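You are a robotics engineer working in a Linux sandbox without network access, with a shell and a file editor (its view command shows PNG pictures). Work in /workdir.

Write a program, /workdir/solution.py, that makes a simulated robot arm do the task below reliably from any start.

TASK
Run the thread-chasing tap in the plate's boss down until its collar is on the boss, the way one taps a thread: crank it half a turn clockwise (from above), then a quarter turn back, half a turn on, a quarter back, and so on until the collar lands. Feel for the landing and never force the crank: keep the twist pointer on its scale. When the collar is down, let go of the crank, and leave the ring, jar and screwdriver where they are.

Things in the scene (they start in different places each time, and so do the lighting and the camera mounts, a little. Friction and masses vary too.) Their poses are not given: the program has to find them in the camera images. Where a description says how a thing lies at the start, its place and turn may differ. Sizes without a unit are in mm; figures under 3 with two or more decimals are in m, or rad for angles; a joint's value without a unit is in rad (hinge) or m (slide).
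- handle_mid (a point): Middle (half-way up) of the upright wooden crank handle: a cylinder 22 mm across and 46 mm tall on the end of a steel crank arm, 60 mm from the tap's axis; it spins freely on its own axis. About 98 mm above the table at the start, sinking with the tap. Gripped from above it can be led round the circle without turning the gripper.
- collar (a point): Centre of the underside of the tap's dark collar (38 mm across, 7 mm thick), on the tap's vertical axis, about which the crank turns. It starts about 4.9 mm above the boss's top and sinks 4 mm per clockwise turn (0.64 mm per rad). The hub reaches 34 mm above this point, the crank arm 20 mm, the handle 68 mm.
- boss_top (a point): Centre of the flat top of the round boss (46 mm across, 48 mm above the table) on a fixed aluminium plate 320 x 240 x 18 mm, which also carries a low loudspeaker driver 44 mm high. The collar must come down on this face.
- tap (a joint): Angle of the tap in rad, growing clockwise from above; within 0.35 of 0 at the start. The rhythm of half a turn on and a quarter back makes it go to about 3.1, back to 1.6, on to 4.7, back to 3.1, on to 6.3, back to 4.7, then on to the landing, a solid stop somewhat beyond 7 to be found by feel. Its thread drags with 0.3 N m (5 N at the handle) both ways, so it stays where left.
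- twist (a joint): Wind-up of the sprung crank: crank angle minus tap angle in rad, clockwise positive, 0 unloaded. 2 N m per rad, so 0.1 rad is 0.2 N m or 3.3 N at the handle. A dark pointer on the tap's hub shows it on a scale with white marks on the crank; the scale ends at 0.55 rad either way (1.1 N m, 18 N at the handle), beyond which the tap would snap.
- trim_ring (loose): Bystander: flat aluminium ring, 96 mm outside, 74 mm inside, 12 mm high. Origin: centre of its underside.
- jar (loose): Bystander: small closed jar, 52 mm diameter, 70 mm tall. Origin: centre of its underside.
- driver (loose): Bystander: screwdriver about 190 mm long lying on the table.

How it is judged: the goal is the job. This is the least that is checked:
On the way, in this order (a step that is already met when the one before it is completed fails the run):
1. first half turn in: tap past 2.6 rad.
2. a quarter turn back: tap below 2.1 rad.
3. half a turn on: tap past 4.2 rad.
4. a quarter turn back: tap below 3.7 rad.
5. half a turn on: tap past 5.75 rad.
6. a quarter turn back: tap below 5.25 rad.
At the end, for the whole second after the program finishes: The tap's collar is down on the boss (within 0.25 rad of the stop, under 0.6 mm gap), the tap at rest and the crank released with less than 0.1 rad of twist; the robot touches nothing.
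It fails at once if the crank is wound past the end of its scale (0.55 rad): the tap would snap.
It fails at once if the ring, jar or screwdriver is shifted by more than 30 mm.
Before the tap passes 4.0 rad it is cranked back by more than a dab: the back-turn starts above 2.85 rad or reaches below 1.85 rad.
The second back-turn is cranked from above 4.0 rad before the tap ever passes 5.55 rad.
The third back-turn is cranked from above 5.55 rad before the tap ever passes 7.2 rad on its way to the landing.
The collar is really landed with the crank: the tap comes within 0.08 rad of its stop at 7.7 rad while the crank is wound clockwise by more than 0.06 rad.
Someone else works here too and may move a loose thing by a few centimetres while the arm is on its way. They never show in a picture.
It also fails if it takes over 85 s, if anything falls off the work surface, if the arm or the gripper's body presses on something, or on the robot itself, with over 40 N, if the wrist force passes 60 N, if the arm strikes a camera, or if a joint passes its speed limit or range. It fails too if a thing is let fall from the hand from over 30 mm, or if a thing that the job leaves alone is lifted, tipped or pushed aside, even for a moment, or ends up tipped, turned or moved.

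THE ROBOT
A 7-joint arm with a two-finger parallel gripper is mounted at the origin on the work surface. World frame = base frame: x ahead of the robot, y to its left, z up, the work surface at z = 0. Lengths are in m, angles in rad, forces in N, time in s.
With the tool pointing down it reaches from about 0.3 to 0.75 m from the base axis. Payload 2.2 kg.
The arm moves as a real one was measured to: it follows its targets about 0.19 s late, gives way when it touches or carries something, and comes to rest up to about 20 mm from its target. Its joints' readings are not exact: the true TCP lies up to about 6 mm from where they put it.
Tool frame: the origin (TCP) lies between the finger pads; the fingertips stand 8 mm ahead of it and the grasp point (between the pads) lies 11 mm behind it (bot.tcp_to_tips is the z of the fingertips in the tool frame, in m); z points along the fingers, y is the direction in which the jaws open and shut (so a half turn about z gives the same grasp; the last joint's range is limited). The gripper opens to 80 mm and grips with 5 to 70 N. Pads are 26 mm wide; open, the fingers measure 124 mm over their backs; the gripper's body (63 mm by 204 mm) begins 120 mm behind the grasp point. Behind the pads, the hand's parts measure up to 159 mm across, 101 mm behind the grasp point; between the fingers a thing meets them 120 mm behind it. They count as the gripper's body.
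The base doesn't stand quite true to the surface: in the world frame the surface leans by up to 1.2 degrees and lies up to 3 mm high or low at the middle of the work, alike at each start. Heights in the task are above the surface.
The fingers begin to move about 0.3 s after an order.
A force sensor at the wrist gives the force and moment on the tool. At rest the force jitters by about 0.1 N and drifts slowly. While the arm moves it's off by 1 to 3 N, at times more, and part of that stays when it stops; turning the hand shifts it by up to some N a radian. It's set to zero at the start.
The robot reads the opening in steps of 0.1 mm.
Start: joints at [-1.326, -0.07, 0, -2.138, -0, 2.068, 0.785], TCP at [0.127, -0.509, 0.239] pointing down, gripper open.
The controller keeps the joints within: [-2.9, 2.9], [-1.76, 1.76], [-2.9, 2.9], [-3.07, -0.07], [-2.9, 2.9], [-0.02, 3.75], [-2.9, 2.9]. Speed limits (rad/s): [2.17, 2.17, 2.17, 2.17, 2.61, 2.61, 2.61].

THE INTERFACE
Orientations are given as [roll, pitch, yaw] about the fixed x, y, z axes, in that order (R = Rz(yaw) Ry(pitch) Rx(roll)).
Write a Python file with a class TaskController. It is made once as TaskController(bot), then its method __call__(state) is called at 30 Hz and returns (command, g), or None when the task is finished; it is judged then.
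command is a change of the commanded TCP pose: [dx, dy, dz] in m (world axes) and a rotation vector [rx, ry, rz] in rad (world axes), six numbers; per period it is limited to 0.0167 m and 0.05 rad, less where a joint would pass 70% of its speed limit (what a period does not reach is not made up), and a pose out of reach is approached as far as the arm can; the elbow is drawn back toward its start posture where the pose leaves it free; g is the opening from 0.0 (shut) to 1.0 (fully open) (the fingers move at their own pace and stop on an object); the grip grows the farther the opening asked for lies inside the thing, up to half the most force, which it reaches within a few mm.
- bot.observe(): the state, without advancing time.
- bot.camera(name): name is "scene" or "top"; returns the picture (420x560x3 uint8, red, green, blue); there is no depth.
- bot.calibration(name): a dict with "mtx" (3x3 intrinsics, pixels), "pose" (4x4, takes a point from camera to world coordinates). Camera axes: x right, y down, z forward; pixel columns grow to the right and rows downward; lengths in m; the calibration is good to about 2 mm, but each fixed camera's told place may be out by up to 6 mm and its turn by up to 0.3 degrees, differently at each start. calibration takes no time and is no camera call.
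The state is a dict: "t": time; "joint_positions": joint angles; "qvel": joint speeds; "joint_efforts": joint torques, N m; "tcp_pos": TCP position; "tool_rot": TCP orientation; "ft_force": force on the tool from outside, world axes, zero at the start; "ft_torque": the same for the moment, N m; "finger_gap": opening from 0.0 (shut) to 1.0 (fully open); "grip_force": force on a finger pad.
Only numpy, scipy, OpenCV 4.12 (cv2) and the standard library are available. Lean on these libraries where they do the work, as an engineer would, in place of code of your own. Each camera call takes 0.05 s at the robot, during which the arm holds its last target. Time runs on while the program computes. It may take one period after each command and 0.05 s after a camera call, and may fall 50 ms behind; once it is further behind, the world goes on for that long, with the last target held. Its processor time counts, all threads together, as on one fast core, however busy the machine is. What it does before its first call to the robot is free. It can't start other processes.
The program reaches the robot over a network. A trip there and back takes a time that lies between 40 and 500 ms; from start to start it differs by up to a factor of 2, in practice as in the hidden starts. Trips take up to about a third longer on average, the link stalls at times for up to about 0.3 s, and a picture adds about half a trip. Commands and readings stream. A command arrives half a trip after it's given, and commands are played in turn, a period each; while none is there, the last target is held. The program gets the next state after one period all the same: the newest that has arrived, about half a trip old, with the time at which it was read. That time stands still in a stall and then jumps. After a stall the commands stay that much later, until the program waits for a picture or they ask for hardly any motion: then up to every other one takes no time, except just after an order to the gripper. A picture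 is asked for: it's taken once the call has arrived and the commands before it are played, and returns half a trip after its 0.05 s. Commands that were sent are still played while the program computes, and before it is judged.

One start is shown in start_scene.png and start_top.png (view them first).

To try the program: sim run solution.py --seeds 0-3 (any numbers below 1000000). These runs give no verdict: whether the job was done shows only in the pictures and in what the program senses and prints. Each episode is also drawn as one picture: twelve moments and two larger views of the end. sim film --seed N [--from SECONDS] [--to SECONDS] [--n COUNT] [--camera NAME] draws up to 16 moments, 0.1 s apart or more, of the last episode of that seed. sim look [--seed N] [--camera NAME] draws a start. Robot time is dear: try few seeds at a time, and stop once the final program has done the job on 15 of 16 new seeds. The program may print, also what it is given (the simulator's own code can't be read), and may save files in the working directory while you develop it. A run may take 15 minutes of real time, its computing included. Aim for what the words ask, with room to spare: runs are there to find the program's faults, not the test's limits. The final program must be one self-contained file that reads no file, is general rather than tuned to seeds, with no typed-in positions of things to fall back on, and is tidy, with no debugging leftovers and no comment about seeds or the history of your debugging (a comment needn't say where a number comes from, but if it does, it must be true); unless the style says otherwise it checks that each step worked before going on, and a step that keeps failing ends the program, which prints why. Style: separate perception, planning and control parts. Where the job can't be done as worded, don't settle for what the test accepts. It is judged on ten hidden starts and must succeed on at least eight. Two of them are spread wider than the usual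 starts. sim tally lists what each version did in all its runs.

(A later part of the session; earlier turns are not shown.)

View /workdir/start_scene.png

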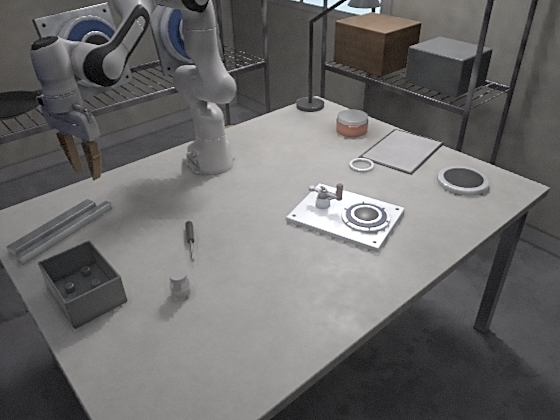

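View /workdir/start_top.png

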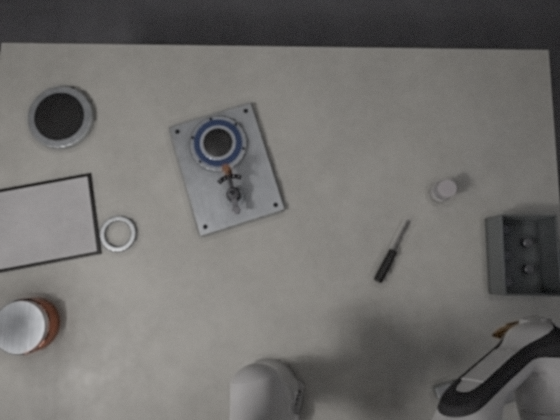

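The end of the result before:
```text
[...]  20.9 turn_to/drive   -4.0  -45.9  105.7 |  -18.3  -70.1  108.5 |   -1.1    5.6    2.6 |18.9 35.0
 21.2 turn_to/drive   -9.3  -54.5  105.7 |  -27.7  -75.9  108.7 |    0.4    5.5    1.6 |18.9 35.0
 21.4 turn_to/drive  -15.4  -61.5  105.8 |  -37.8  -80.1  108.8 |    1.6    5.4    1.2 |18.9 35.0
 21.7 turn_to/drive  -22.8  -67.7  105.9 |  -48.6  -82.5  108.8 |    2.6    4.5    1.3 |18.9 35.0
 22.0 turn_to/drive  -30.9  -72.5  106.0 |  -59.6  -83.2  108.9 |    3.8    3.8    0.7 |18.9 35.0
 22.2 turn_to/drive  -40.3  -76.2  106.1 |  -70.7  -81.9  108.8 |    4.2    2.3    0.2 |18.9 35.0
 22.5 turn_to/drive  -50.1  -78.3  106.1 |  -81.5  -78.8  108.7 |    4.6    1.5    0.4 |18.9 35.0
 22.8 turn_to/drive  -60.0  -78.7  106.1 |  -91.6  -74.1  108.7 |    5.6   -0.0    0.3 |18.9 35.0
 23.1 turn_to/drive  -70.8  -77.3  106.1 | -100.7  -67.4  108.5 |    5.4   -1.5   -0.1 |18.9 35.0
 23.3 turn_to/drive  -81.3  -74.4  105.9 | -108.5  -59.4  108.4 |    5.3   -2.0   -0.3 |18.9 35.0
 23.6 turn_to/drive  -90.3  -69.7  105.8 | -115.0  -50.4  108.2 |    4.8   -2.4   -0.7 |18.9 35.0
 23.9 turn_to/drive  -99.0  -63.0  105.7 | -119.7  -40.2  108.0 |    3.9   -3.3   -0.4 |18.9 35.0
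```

```bash
cd /workdir; sed -n '140,520p' solution.py; awk 'length>100' solution.py; sim run solution.py --seeds 1000-1007 | awk '/Reversing/{printf "%s ",$3; next} !/printed|drawn/{print}'
```

```text
        raise StepFailed("the handle found is not on the crank's circle")
    return handle


def sight_tap(picture, calibration):
    view = View(picture, calibration)
    centre, heading = find_plate(view, find_speaker(view))
    axis = centre + turned(TAP_ON_PLATE, heading)
    dx, dy = find_handle(view, axis) - axis
    return Sighting(axis, heading, wrap(heading - np.arctan2(dy, dx)))


# --------------------------------------------------------------------------
# Planning
# --------------------------------------------------------------------------

HOVER_HEIGHT = HANDLE_TOP + 0.045
PROBE_HEIGHT = HANDLE_TOP - 0.010   # TCP heights that keep the fingertips above the hub
GRIP_HEIGHT = HANDLE_TOP - 0.015
CLEAR_OPENING = 0.068

# Tap angles at which the crank reverses: half a turn on, a quarter back.
REVERSALS = np.pi * np.array([1.0, 0.5, 1.5, 1.0, 2.0, 1.5])
LANDING_FROM = 7.0   # the stop lies somewhat beyond this tap angle
LANDING_BY = 8.5


@dataclass
class GraspPlan:
    """Two grasps at right angles; each centres the hand along its jaws."""
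    handle: np.ndarray
    heading: float      # from the tap's axis to the handle
    probe_yaw: float    # jaws along the crank arm
    grip_yaw: float     # jaws across it

    def probe_spots(self):
        """Where to feel for the handle: as seen, then to either side."""
        across = unit(self.heading + np.pi / 2)
        return [self.handle + shift * across for shift in (0.0, 0.015, -0.015)]


def plan_grasp(sighting):
    heading = sighting.zero_heading - sighting.tap_angle
    handle = sighting.axis + CRANK_RADIUS * unit(heading)
    bearing = np.arctan2(handle[1], handle[0])

    def easiest(yaw):
        """Of two equivalent yaws, the one that turns the last joint least."""
        return bearing + wrap(2 * (yaw - bearing)) / 2

    return GraspPlan(handle, heading, easiest(heading + np.pi / 2), easiest(heading))


def plan_swing(start, start_yaw, goal, goal_yaw):
    """Poses, one per period, of a smooth swing about the robot's base."""
    def cylindrical(p, yaw):
        return np.array([np.hypot(p[0], p[1]), np.arctan2(p[1], p[0]), p[2], yaw])

    a, b = cylindrical(start, start_yaw), cylindrical(goal, goal_yaw)
    change = b - a
    wrist_turn = change[3] - change[1]
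    mean_speeds = np.array([0.15, 0.5, 0.08, 0.9, 0.9])
    duration = max(0.5, np.max(np.abs([*change, wrist_turn]) / mean_speeds))
    for phase in np.linspace(0, np.pi, int(duration / DT) + 2)[1:]:
        radius, bearing, height, yaw = a + change * (1 - np.cos(phase)) / 2
        yield np.array([*radius * unit(bearing), height]), yaw


# --------------------------------------------------------------------------
# Control. Motions are generators that yield once per period.
# --------------------------------------------------------------------------

def periods(seconds):
    return range(round(seconds / DT))


class Arm:
    """The commanded pose, the latest readings and the free-space motions."""

    MAX_STEP = 0.015
    BUMP_FORCE = 10.0
    DESCENT_SPEED = 0.05

    def __init__(self, state):
        self.state = state
        self.target = np.array(state["tcp_pos"])
        self.yaw = state["tool_rot"][2]
        self.opening = MAX_OPENING
        self._sent = np.append(self.target, self.yaw)
        self._forces = deque([state["ft_force"]], maxlen=5)
        self._force_zero = np.zeros(3)
        self.link_stalled = False

    def read(self, state):
        self.link_stalled = state["t"] <= self.state["t"]
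        if not self.link_stalled:
            self._forces.append(state["ft_force"])
        self.state = state

    def command(self):
        """The change since the last command, and the gripper's order."""
        change = np.append(self.target, self.yaw) - self._sent
        change[:3] *= self.MAX_STEP / max(np.linalg.norm(change[:3]), self.MAX_STEP)
        self._sent += change
        return np.array([*change[:3], 0.0, 0.0, change[3]]), self.opening / MAX_OPENING

    @property
    def position(self):
        return np.array(self.state["tcp_pos"])

    @property
    def force(self):
        return np.mean(self._forces, axis=0) - self._force_zero

    @property
    def gap(self):
        return self.state["finger_gap"] * MAX_OPENING

    @property
    def holds_handle(self):
        return abs(self.gap - HANDLE_DIAMETER) < 0.007 and self.state["grip_force"] > 10

    def zero_force(self):
        self._force_zero = np.mean(self._forces, axis=0)

    def wait(self, seconds):
        for _ in periods(seconds):
            yield
            while self.link_stalled:
                yield

    def swing(self, goal, yaw):
        for pose in plan_swing(self.target, self.yaw, goal, yaw):
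            self.target, self.yaw = pose
            yield

    def descend(self, height):
        """Go straight down to a height; False if the hand bumps into something."""
        force_before = self.force
        floor = self.target[2] - (self.position[2] - height)
        for _ in periods((self.position[2] - height) / self.DESCENT_SPEED + 0.4):
            self.target[2] = max(floor, self.target[2] - self.DESCENT_SPEED * DT)
            yield from self.wait(DT)
            if np.linalg.norm(self.force - force_before) > self.BUMP_FORCE:
                return False
        return True

    def settle(self, goal, tolerance):
        """Walk the target until the measured TCP is at the goal; True if it got there.

        The arm sticks short of its target, so the error is integrated. The
        motion is given up if the hand bumps into something.
        """
        force_before = self.force
        time_on_goal = 0.0
        for _ in periods(4.0):
            if np.linalg.norm(self.force - force_before) > self.BUMP_FORCE:
                return False
            error = goal - self.position
            distance = np.linalg.norm(error)
            time_on_goal = time_on_goal + DT if distance < tolerance else 0.0
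            if time_on_goal > 0.25:
                return True
            if distance > 0.8 * tolerance:
                speed = np.clip(1.3 * distance, 0.007, 0.025)
                self.target = self.target + error / distance * speed * DT
            yield from self.wait(DT)
        return np.linalg.norm(goal - self.position) < 2 * tolerance

    def close(self):
        """Shut the jaws; True if they hold something as thick as the handle."""
        self.opening = 0.0
        for _ in periods(2.5):
            yield
            if self.state["grip_force"] > 25 or self.gap < 0.003:
                break
        yield from self.wait(0.4)
        return self.holds_handle

    def open(self):
        self.opening = CLEAR_OPENING
        for _ in periods(3.0):
            yield
            if self.gap > CLEAR_OPENING - 0.006:
                return
        raise StepFailed("the gripper does not open")

    def rise(self):
        lift = np.array([0.0, 0.0, max(0.0, HOVER_HEIGHT + 0.01 - self.position[2])])
        yield from self.swing(self.target + lift, self.yaw)
        yield from self.wait(0.6)


class Crank:
    """Tracks the gripped crank and leads it round with the compliant arm.

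    Angles and loads are positive clockwise. The arm's target lies on the
    circle's tangent at the handle, so that it pulls the crank round without
    pulling on its axis.
    """

    STROKE_SPEED = 0.65     # rad/s
    FEEL_SPEED = 0.2
    LOAD_LIMIT = 12.5       # N; the scale ends at 18
    LANDING_RISE = 4.0      # N above the thread's drag
    SLACK_LOAD = 1.5
    GIVE = 0.0005           # m/s per N of radial or vertical force
    COMMAND_DELAY = 0.15    # s

    def __init__(self, arm, sighting):
        self.arm = arm
        self.zero_heading = sighting.zero_heading
        self.angle = sighting.tap_angle
        self.angle += self.load * TWIST_PER_NEWTON   # closing the jaws winds the crank a little
        self.axis = arm.position[:2] - CRANK_RADIUS * self.outward(self.angle)
        self.axis_covariance = np.eye(2) * 0.004 ** 2
        self.fitted_at = self.angle
        self.drive_angle = self.angle + (
            (arm.target - arm.position)[:2] @ self.forward(self.angle) / CRANK_RADIUS)
        self.height_at_zero = arm.target[2] + SINK_PER_RAD * self.angle
        self.relief = np.zeros(3)
        self.speed = 0.0

    def outward(self, angle):
        return unit(self.zero_heading - angle)

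    def forward(self, angle):
        return unit(self.zero_heading - angle - np.pi / 2)

    @property
    def load(self):
        """Force with which the hand winds the crank."""
        return -self.arm.force[:2] @ self.forward(self.angle)

    @property
    def tap_angle(self):
        return self.angle - self.load * TWIST_PER_NEWTON

    def track(self):
        """Update the crank's angle, and its axis from the circle the hand is led on."""
        spoke = self.arm.position[:2] - self.axis
        miss = np.linalg.norm(spoke) - CRANK_RADIUS
        if not self.arm.holds_handle or abs(miss) > 0.015:
            raise StepFailed("the handle slipped out of the grip")
        self.angle += wrap(self.zero_heading - np.arctan2(spoke[1], spoke[0]) - self.angle)
        if abs(self.angle - self.fitted_at) > 0.05:
            self.fitted_at = self.angle
            normal = self.outward(self.angle)
            spread = self.axis_covariance + np.eye(2) * 0.0001 ** 2
            gain = spread @ normal / (normal @ spread @ normal + 0.002 ** 2)
            self.axis = self.axis + gain * miss
            self.axis_covariance = spread - np.outer(gain, normal @ spread)

    def drive(self, speed):
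        """One period of cranking. Nothing moves on while the readings are stale."""
        self.track()
        if not self.arm.link_stalled:
            self.speed += np.clip(speed - self.speed, -3.0 * DT, 3.0 * DT)
            self.drive_angle += self.speed * DT
            forward = np.append(self.forward(self.angle), 0.0)
            self.relief += (self.arm.force + self.load * forward) * self.GIVE * DT
            self.relief = np.clip(self.relief, -0.015, 0.015)
            soon = self.angle + self.speed * self.COMMAND_DELAY
            spot = self.axis + CRANK_RADIUS * (
                self.outward(soon) + (self.drive_angle - soon) * self.forward(soon))
            height = self.height_at_zero - SINK_PER_RAD * soon
            self.arm.target = np.append(spot, height) + self.relief
        yield

    def hold(self, seconds):
        for _ in periods(seconds):
            yield from self.drive(0.0)
            while self.arm.link_stalled:
                yield

    def turn_to(self, goal):
        """Crank the tap to an angle; returns the drag felt toward the end."""
        sense = np.sign(goal - self.tap_angle)
        loads = deque([sense * self.load], maxlen=45)
        for _ in periods(4.0 + 2 * abs(goal - self.tap_angle) / self.STROKE_SPEED):
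            remaining = sense * (goal - self.tap_angle)
            if remaining < 0.05:
                return np.median(loads)
            loads.append(sense * self.load)
            speed = np.clip(1.6 * remaining, self.FEEL_SPEED, self.STROKE_SPEED)
            if loads[-1] > self.LOAD_LIMIT:
                speed = -self.FEEL_SPEED
            yield from self.drive(sense * speed)
        raise StepFailed(f"the tap sticks at {self.tap_angle:.2f} rad on its way to {goal:.2f}")

    def land(self, drag):
        """Creep on until the crank winds up well beyond the drag, and stays so at rest."""
        landed_load = min(drag + self.LANDING_RISE, self.LOAD_LIMIT)
        for _ in periods(12.0):
            if self.load > landed_load:
                yield from self.hold(0.6)
                if self.load > landed_load - 0.25 * self.LANDING_RISE:
                    return self.tap_angle
            if self.tap_angle > LANDING_BY:
                break
            yield from self.drive(self.FEEL_SPEED)
        raise StepFailed(f"no landing was felt up to {self.tap_angle:.2f} rad")

    def unwind(self):
        """Let the crank's spring go slack without turning the tap."""
        for _ in periods(6.0):
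            if abs(self.load) < self.SLACK_LOAD:
                yield from self.hold(0.4)
                return
            yield from self.drive(-np.sign(self.load) * np.clip(0.06 * abs(self.load), 0.15, 0.4))
        raise StepFailed("the crank does not go slack")


class TaskController:
    def __init__(self, bot):
        self.bot = bot
        self.arm = None
        self.crank = None
        self.job = self.run()

    def __call__(self, state):
        if self.arm is None:
            self.arm = Arm(state)
        self.arm.read(state)
        try:
            next(self.job)
        except StopIteration:
            return None
        return self.arm.command()

    def run(self):
        try:
            sighting = self.look()
            yield from self.take_handle(plan_grasp(sighting))
            self.crank = Crank(self.arm, sighting)
            yield from self.run_tap_down()
            yield from self.let_go()
            print("Done: the collar is down and the crank is released.")
        except StepFailed as failure:
            print(f"Stopped: {failure}.")
            yield from self.back_out()

    def look(self):
        for tries_left in (2, 1, 0):
            try:
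                return sight_tap(self.bot.camera("top"), self.bot.calibration("top"))
            except StepFailed:
                if not tries_left:
                    raise

    def take_handle(self, plan):
        arm = self.arm
        arm.opening = CLEAR_OPENING
        for _ in range(2):
            if ((yield from self.straddle(plan))
                    and (yield from self.probe(plan))
                    and (yield from self.grip(arm.position[:2], plan.grip_yaw))):
                return
            yield from arm.open()
            yield from arm.rise()
        raise StepFailed("the handle could not be gripped")

    def straddle(self, plan):
        """Bring the open jaws down on either side of the handle."""
        arm = self.arm
        hover = np.append(plan.handle, HOVER_HEIGHT)
        yield from arm.swing(hover, plan.probe_yaw)
        yield from arm.wait(0.4)
        return (yield from arm.settle(hover, 0.007)) and (yield from arm.descend(PROBE_HEIGHT))

    def probe(self, plan):
        """Pinch the handle along the crank arm, which draws the hand onto its circle."""
        arm = self.arm
        for spot in plan.probe_spots():
            if not (yield from arm.settle(np.append(spot, PROBE_HEIGHT), 0.004)):
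                return False
            if (yield from arm.close()):
                return True
            yield from arm.open()
        return False

            print(f"Landing felt at {stop:.2f} rad: {crank.load:.1f} N against {drag:.1f} N of drag.")
seed 1000: ran (61.17 s)
  peaks (forces smoothed over 0.04 s; joint_speed as a share of its limit): {'wrist_N': 11.05, 'joint_speed': 0.53}
3.10 1.60 4.67 3.19 6.25 4.75     Landing felt at 7.74 rad: 10.3 N against 5.0 N of drag.
    Done: the collar is down and the crank is released.
seed 1001: ran (65.45 s)
  peaks (forces smoothed over 0.04 s; joint_speed as a share of its limit): {'wrist_N': 10.68, 'joint_speed': 0.5}
3.10 1.60 4.67 3.18 6.23 4.74     Landing felt at 7.74 rad: 10.5 N against 5.3 N of drag.
    Done: the collar is down and the crank is released.
seed 1002: ran (62.53 s)
  peaks (forces smoothed over 0.04 s; joint_speed as a share of its limit): {'wrist_N': 11.15, 'joint_speed': 0.51}
3.10 1.61 4.68 3.18 6.24 4.74     Landing felt at 7.75 rad: 10.9 N against 5.2 N of drag.
    Done: the collar is down and the crank is released.
seed 1003: ran (62.3 s)
  peaks (forces smoothed over 0.04 s; joint_speed as a share of its limit): {'wrist_N': 10.43, 'joint_speed': 0.51}
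3.10 1.61 4.67 3.18 6.25 4.76     Landing felt at 7.75 rad: 9.9 N against 4.7 N of drag.
    Done: the collar is down and the crank is released.
seed 1004: ran (61.37 s)
  peaks (forces smoothed over 0.04 s; joint_speed as a share of its limit): {'wrist_N': 10.43, 'joint_speed': 0.52}
3.10 1.61 4.66 3.18 6.24 4.74     Landing felt at 7.75 rad: 10.0 N against 4.8 N of drag.
    Done: the collar is down and the crank is released.
seed 1005: ran (61.49 s)
  peaks (forces smoothed over 0.04 s; joint_speed as a share of its limit): {'wrist_N': 11.87, 'joint_speed': 0.53}
3.10 1.61 4.66 3.19 6.23 4.75     Landing felt at 7.75 rad: 10.4 N against 5.1 N of drag.
    Done: the collar is down and the crank is released.
seed 1006: ran (65.0 s)
  peaks (forces smoothed over 0.04 s; joint_speed as a share of its limit): {'wrist_N': 10.9, 'joint_speed': 0.5}
3.10 1.61 4.71 3.17 6.24 4.75     Landing felt at 7.75 rad: 10.4 N against 5.1 N of drag.
    Done: the collar is down and the crank is released.
seed 1007: ran (62.15 s)
  peaks (forces smoothed over 0.04 s; joint_speed as a share of its limit): {'wrist_N': 11.12, 'joint_speed': 0.51}
3.10 1.62 4.68 3.19 6.23 4.75     Landing felt at 7.75 rad: 10.4 N against 5.2 N of drag.
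    Done: the collar is down and the crank is released.
8 run
```

```bash
cd /workdir; sim run solution.py --seeds 1008-1015 | awk '/Reversing/{printf "%s ",$3; next} !/printed|drawn/{print}'; sim tally; python3 - <<'E'
import cv2,glob,numpy as np
T=[cv2.imread(sorted(glob.glob(f'pics/film_*_{s}.png'))[-1])[675:,600:][120:400,130:530] for s in range(1000,1016)]
cv2.imwrite('a.png',np.vstack([np.hstack(T[i:i+4]) for i in range(0,16,4)]))
T=[cv2.resize(cv2.imread(sorted(glob.glob(f'pics/film_*_{s}.png'))[-1])[:225,:300],(600,450))[120:400,130:530] for s in range(1000,1016)]
cv2.imwrite('b.png',np.vstack([np.hstack(T[i:i+4]) for i in range(0,16,4)]))
E
```

View /workdir/a.png

View /workdir/b.png

```text
seed 1008: ran (64.79 s)
  peaks (forces smoothed over 0.04 s; joint_speed as a share of its limit): {'wrist_N': 10.87, 'joint_speed': 0.52}
3.11 1.62 4.67 3.18 6.24 4.74     Landing felt at 7.76 rad: 10.6 N against 5.0 N of drag.
    Done: the collar is down and the crank is released.
seed 1009: ran (62.67 s)
  peaks (forces smoothed over 0.04 s; joint_speed as a share of its limit): {'wrist_N': 11.74, 'joint_speed': 0.52}
3.11 1.61 4.66 3.17 6.24 4.75     Landing felt at 7.77 rad: 10.1 N against 5.1 N of drag.
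    Done: the collar is down and the crank is released.
seed 1010: ran (62.98 s)
  peaks (forces smoothed over 0.04 s; joint_speed as a share of its limit): {'wrist_N': 10.43, 'joint_speed': 0.51}
3.11 1.62 4.66 3.18 6.25 4.76     Landing felt at 7.75 rad: 10.2 N against 5.2 N of drag.
    Done: the collar is down and the crank is released.
seed 1011: ran (63.18 s)
  peaks (forces smoothed over 0.04 s; joint_speed as a share of its limit): {'wrist_N': 10.93, 'joint_speed': 0.5}
3.10 1.61 4.67 3.18 6.24 4.75     Landing felt at 7.74 rad: 10.5 N against 5.2 N of drag.
    Done: the collar is down and the crank is released.
seed 1012: ran (65.98 s)
  peaks (forces smoothed over 0.04 s; joint_speed as a share of its limit): {'wrist_N': 11.05, 'joint_speed': 0.52}
3.09 1.61 4.67 3.18 6.25 4.74     Landing felt at 7.75 rad: 10.5 N against 5.2 N of drag.
    Done: the collar is down and the crank is released.
seed 1013: ran (61.56 s)
  peaks (forces smoothed over 0.04 s; joint_speed as a share of its limit): {'wrist_N': 10.34, 'joint_speed': 0.51}
3.09 1.62 4.67 3.17 6.24 4.76     Landing felt at 7.74 rad: 10.0 N against 5.0 N of drag.
    Done: the collar is down and the crank is released.
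seed 1014: ran (62.34 s)
  peaks (forces smoothed over 0.04 s; joint_speed as a share of its limit): {'wrist_N': 10.83, 'joint_speed': 0.52}
3.10 1.61 4.68 3.18 6.24 4.76     Landing felt at 7.75 rad: 10.5 N against 5.3 N of drag.
    Done: the collar is down and the crank is released.
seed 1015: ran (61.39 s)
  peaks (forces smoothed over 0.04 s; joint_speed as a share of its limit): {'wrist_N': 10.77, 'joint_speed': 0.53}
3.11 1.61 4.66 3.18 6.24 4.76     Landing felt at 7.74 rad: 10.2 N against 5.4 N of drag.
    Done: the collar is down and the crank is released.
8 run
version 1, capture.py: 12 runs, on seeds 0-11; peak wrist force 0 N, highest fall 0 mm, largest shift of a thing to be left alone 0 mm
version 2, exp1.py: 1 runs, on seeds 0; peak wrist force 14 N, highest fall 0 mm, largest shift of a thing to be left alone 0 mm
version 3, dev.py: 6 runs, on seeds 0-3,8-9; peak wrist force 12 N, highest fall 0 mm, largest shift of a thing to be left alone 0 mm
version 4, inject.py: 1 runs, on seeds 3; peak wrist force 10 N, highest fall 0 mm, largest shift of a thing to be left alone 0 mm
version 5, inject.py: 1 runs, on seeds 3; peak wrist force 10 N, highest fall 0 mm, largest shift of a thing to be left alone 0 mm
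version 6, dev.py: 2 runs, on seeds 7-8; peak wrist force 12 N, highest fall 0 mm, largest shift of a thing to be left alone 0 mm
version 7, solution.py as it stands: 16 runs, on seeds 1000-1015; peak wrist force 12 N, highest fall 0 mm, largest shift of a thing to be left alone 0 mm
```

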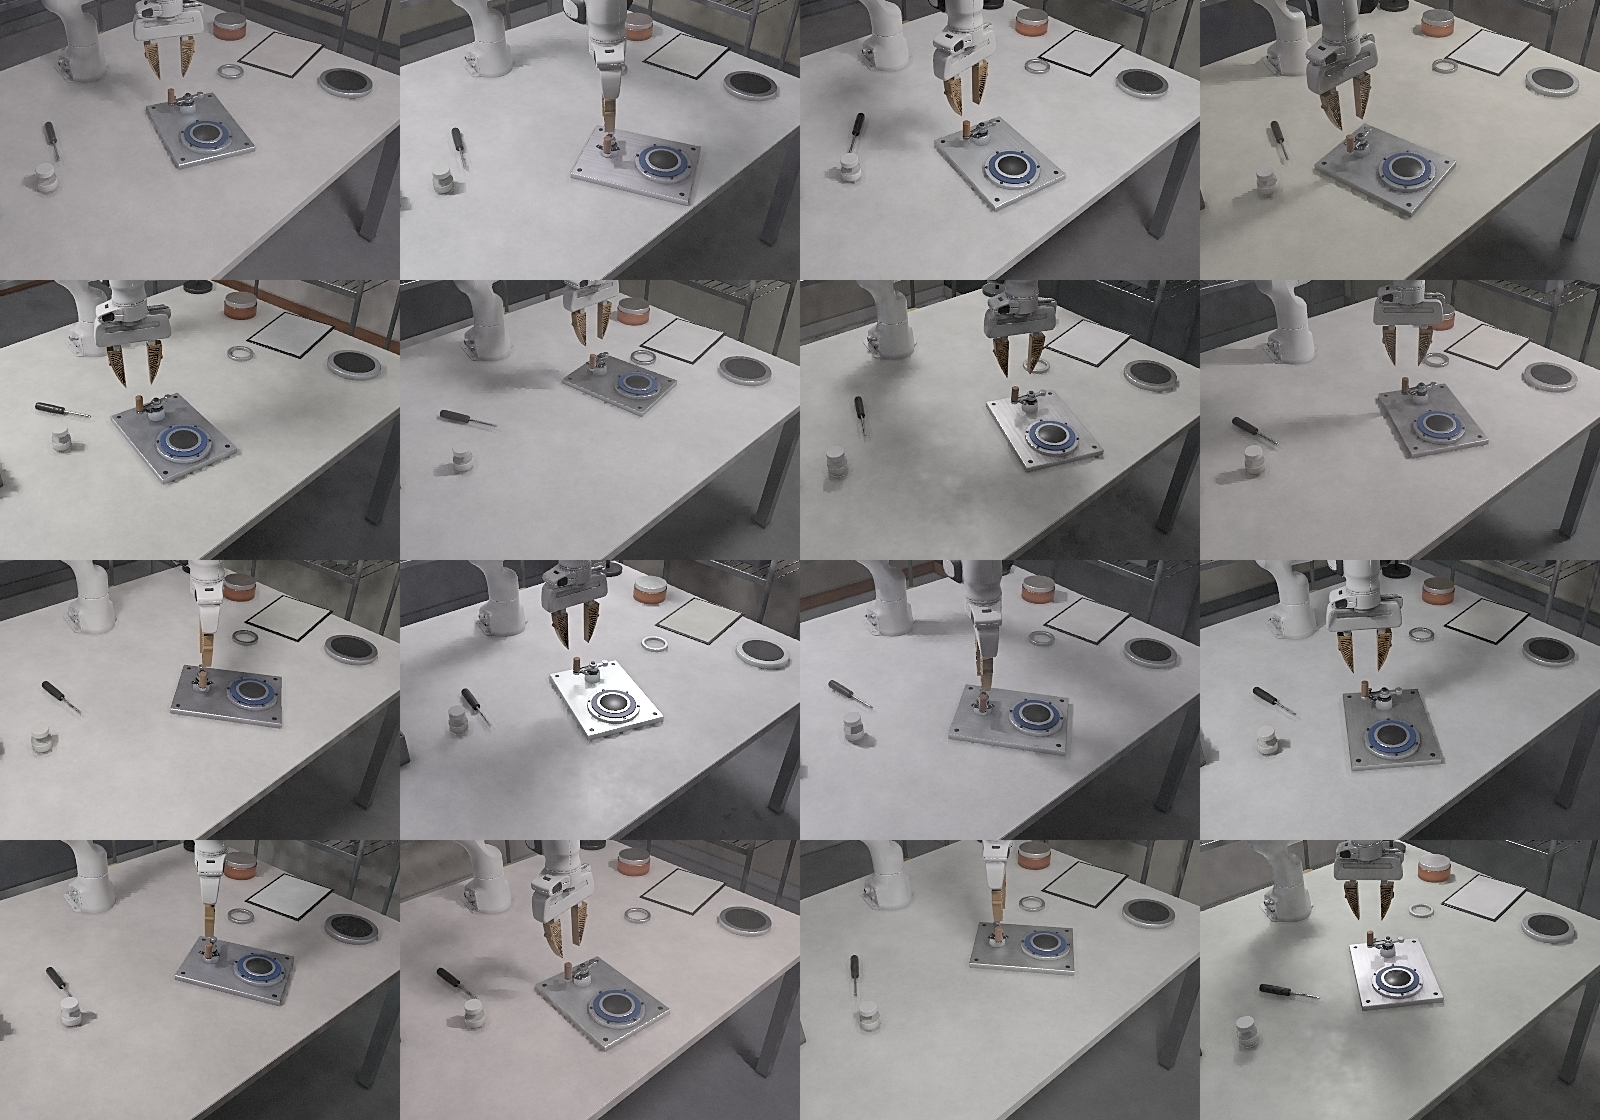

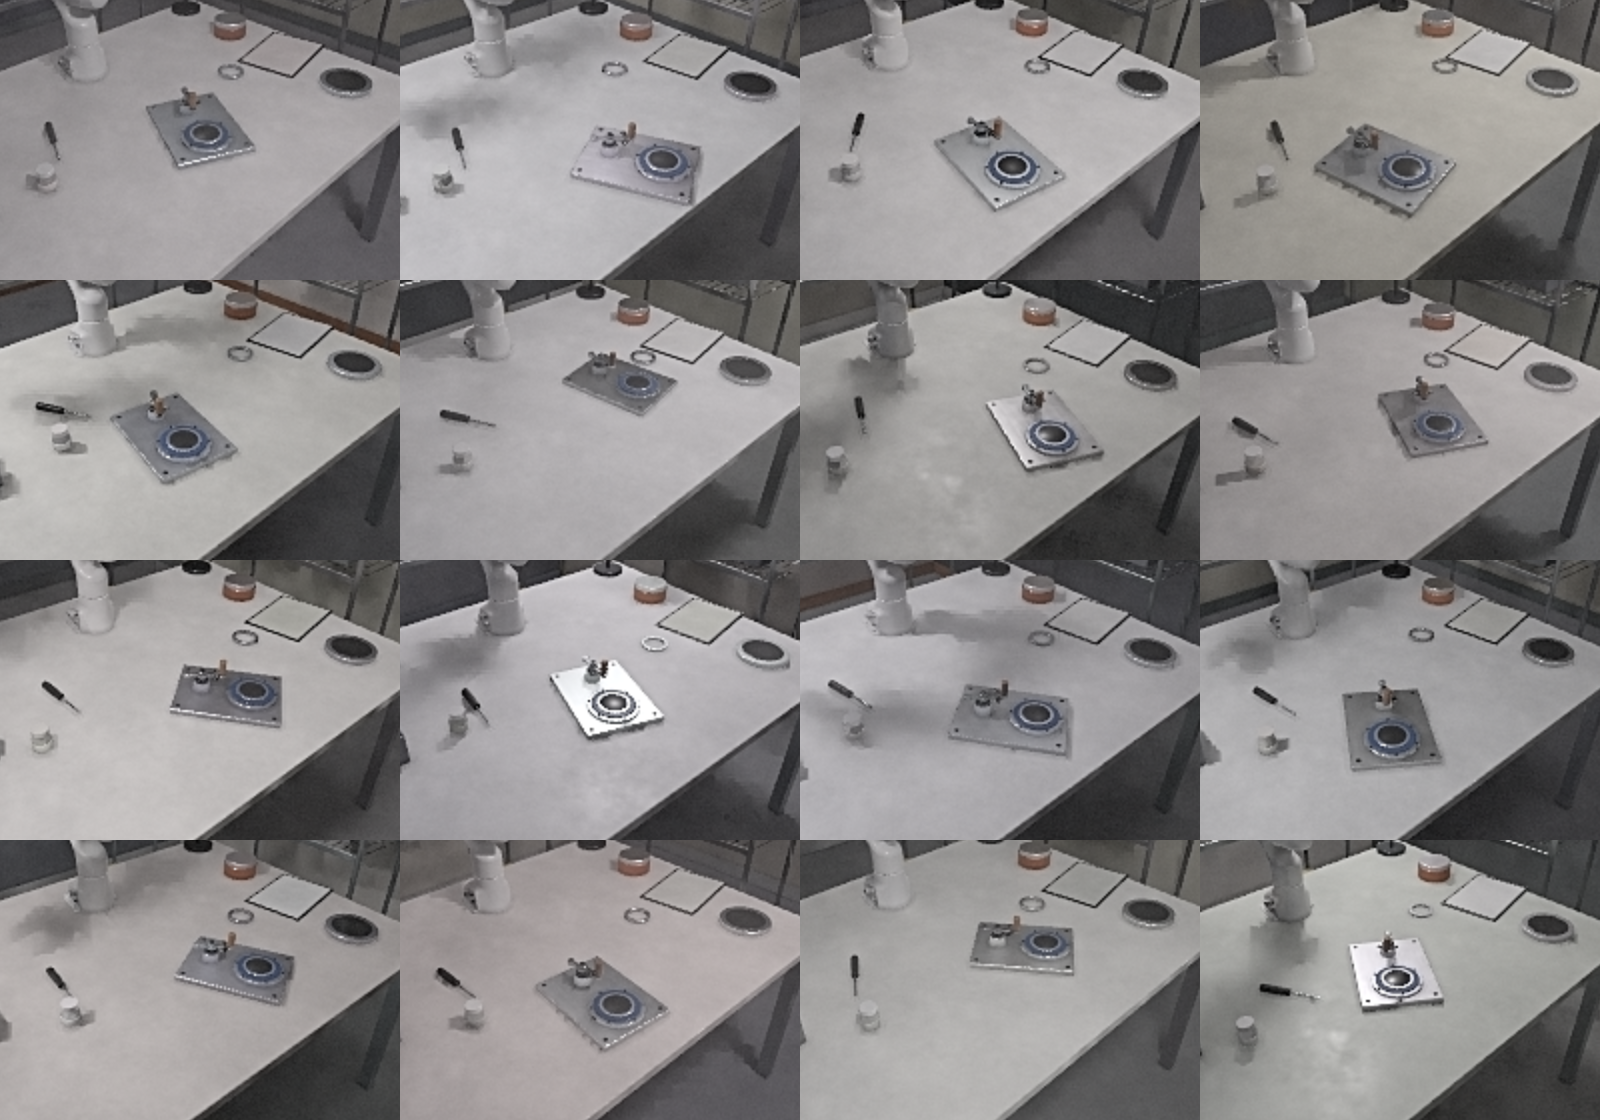

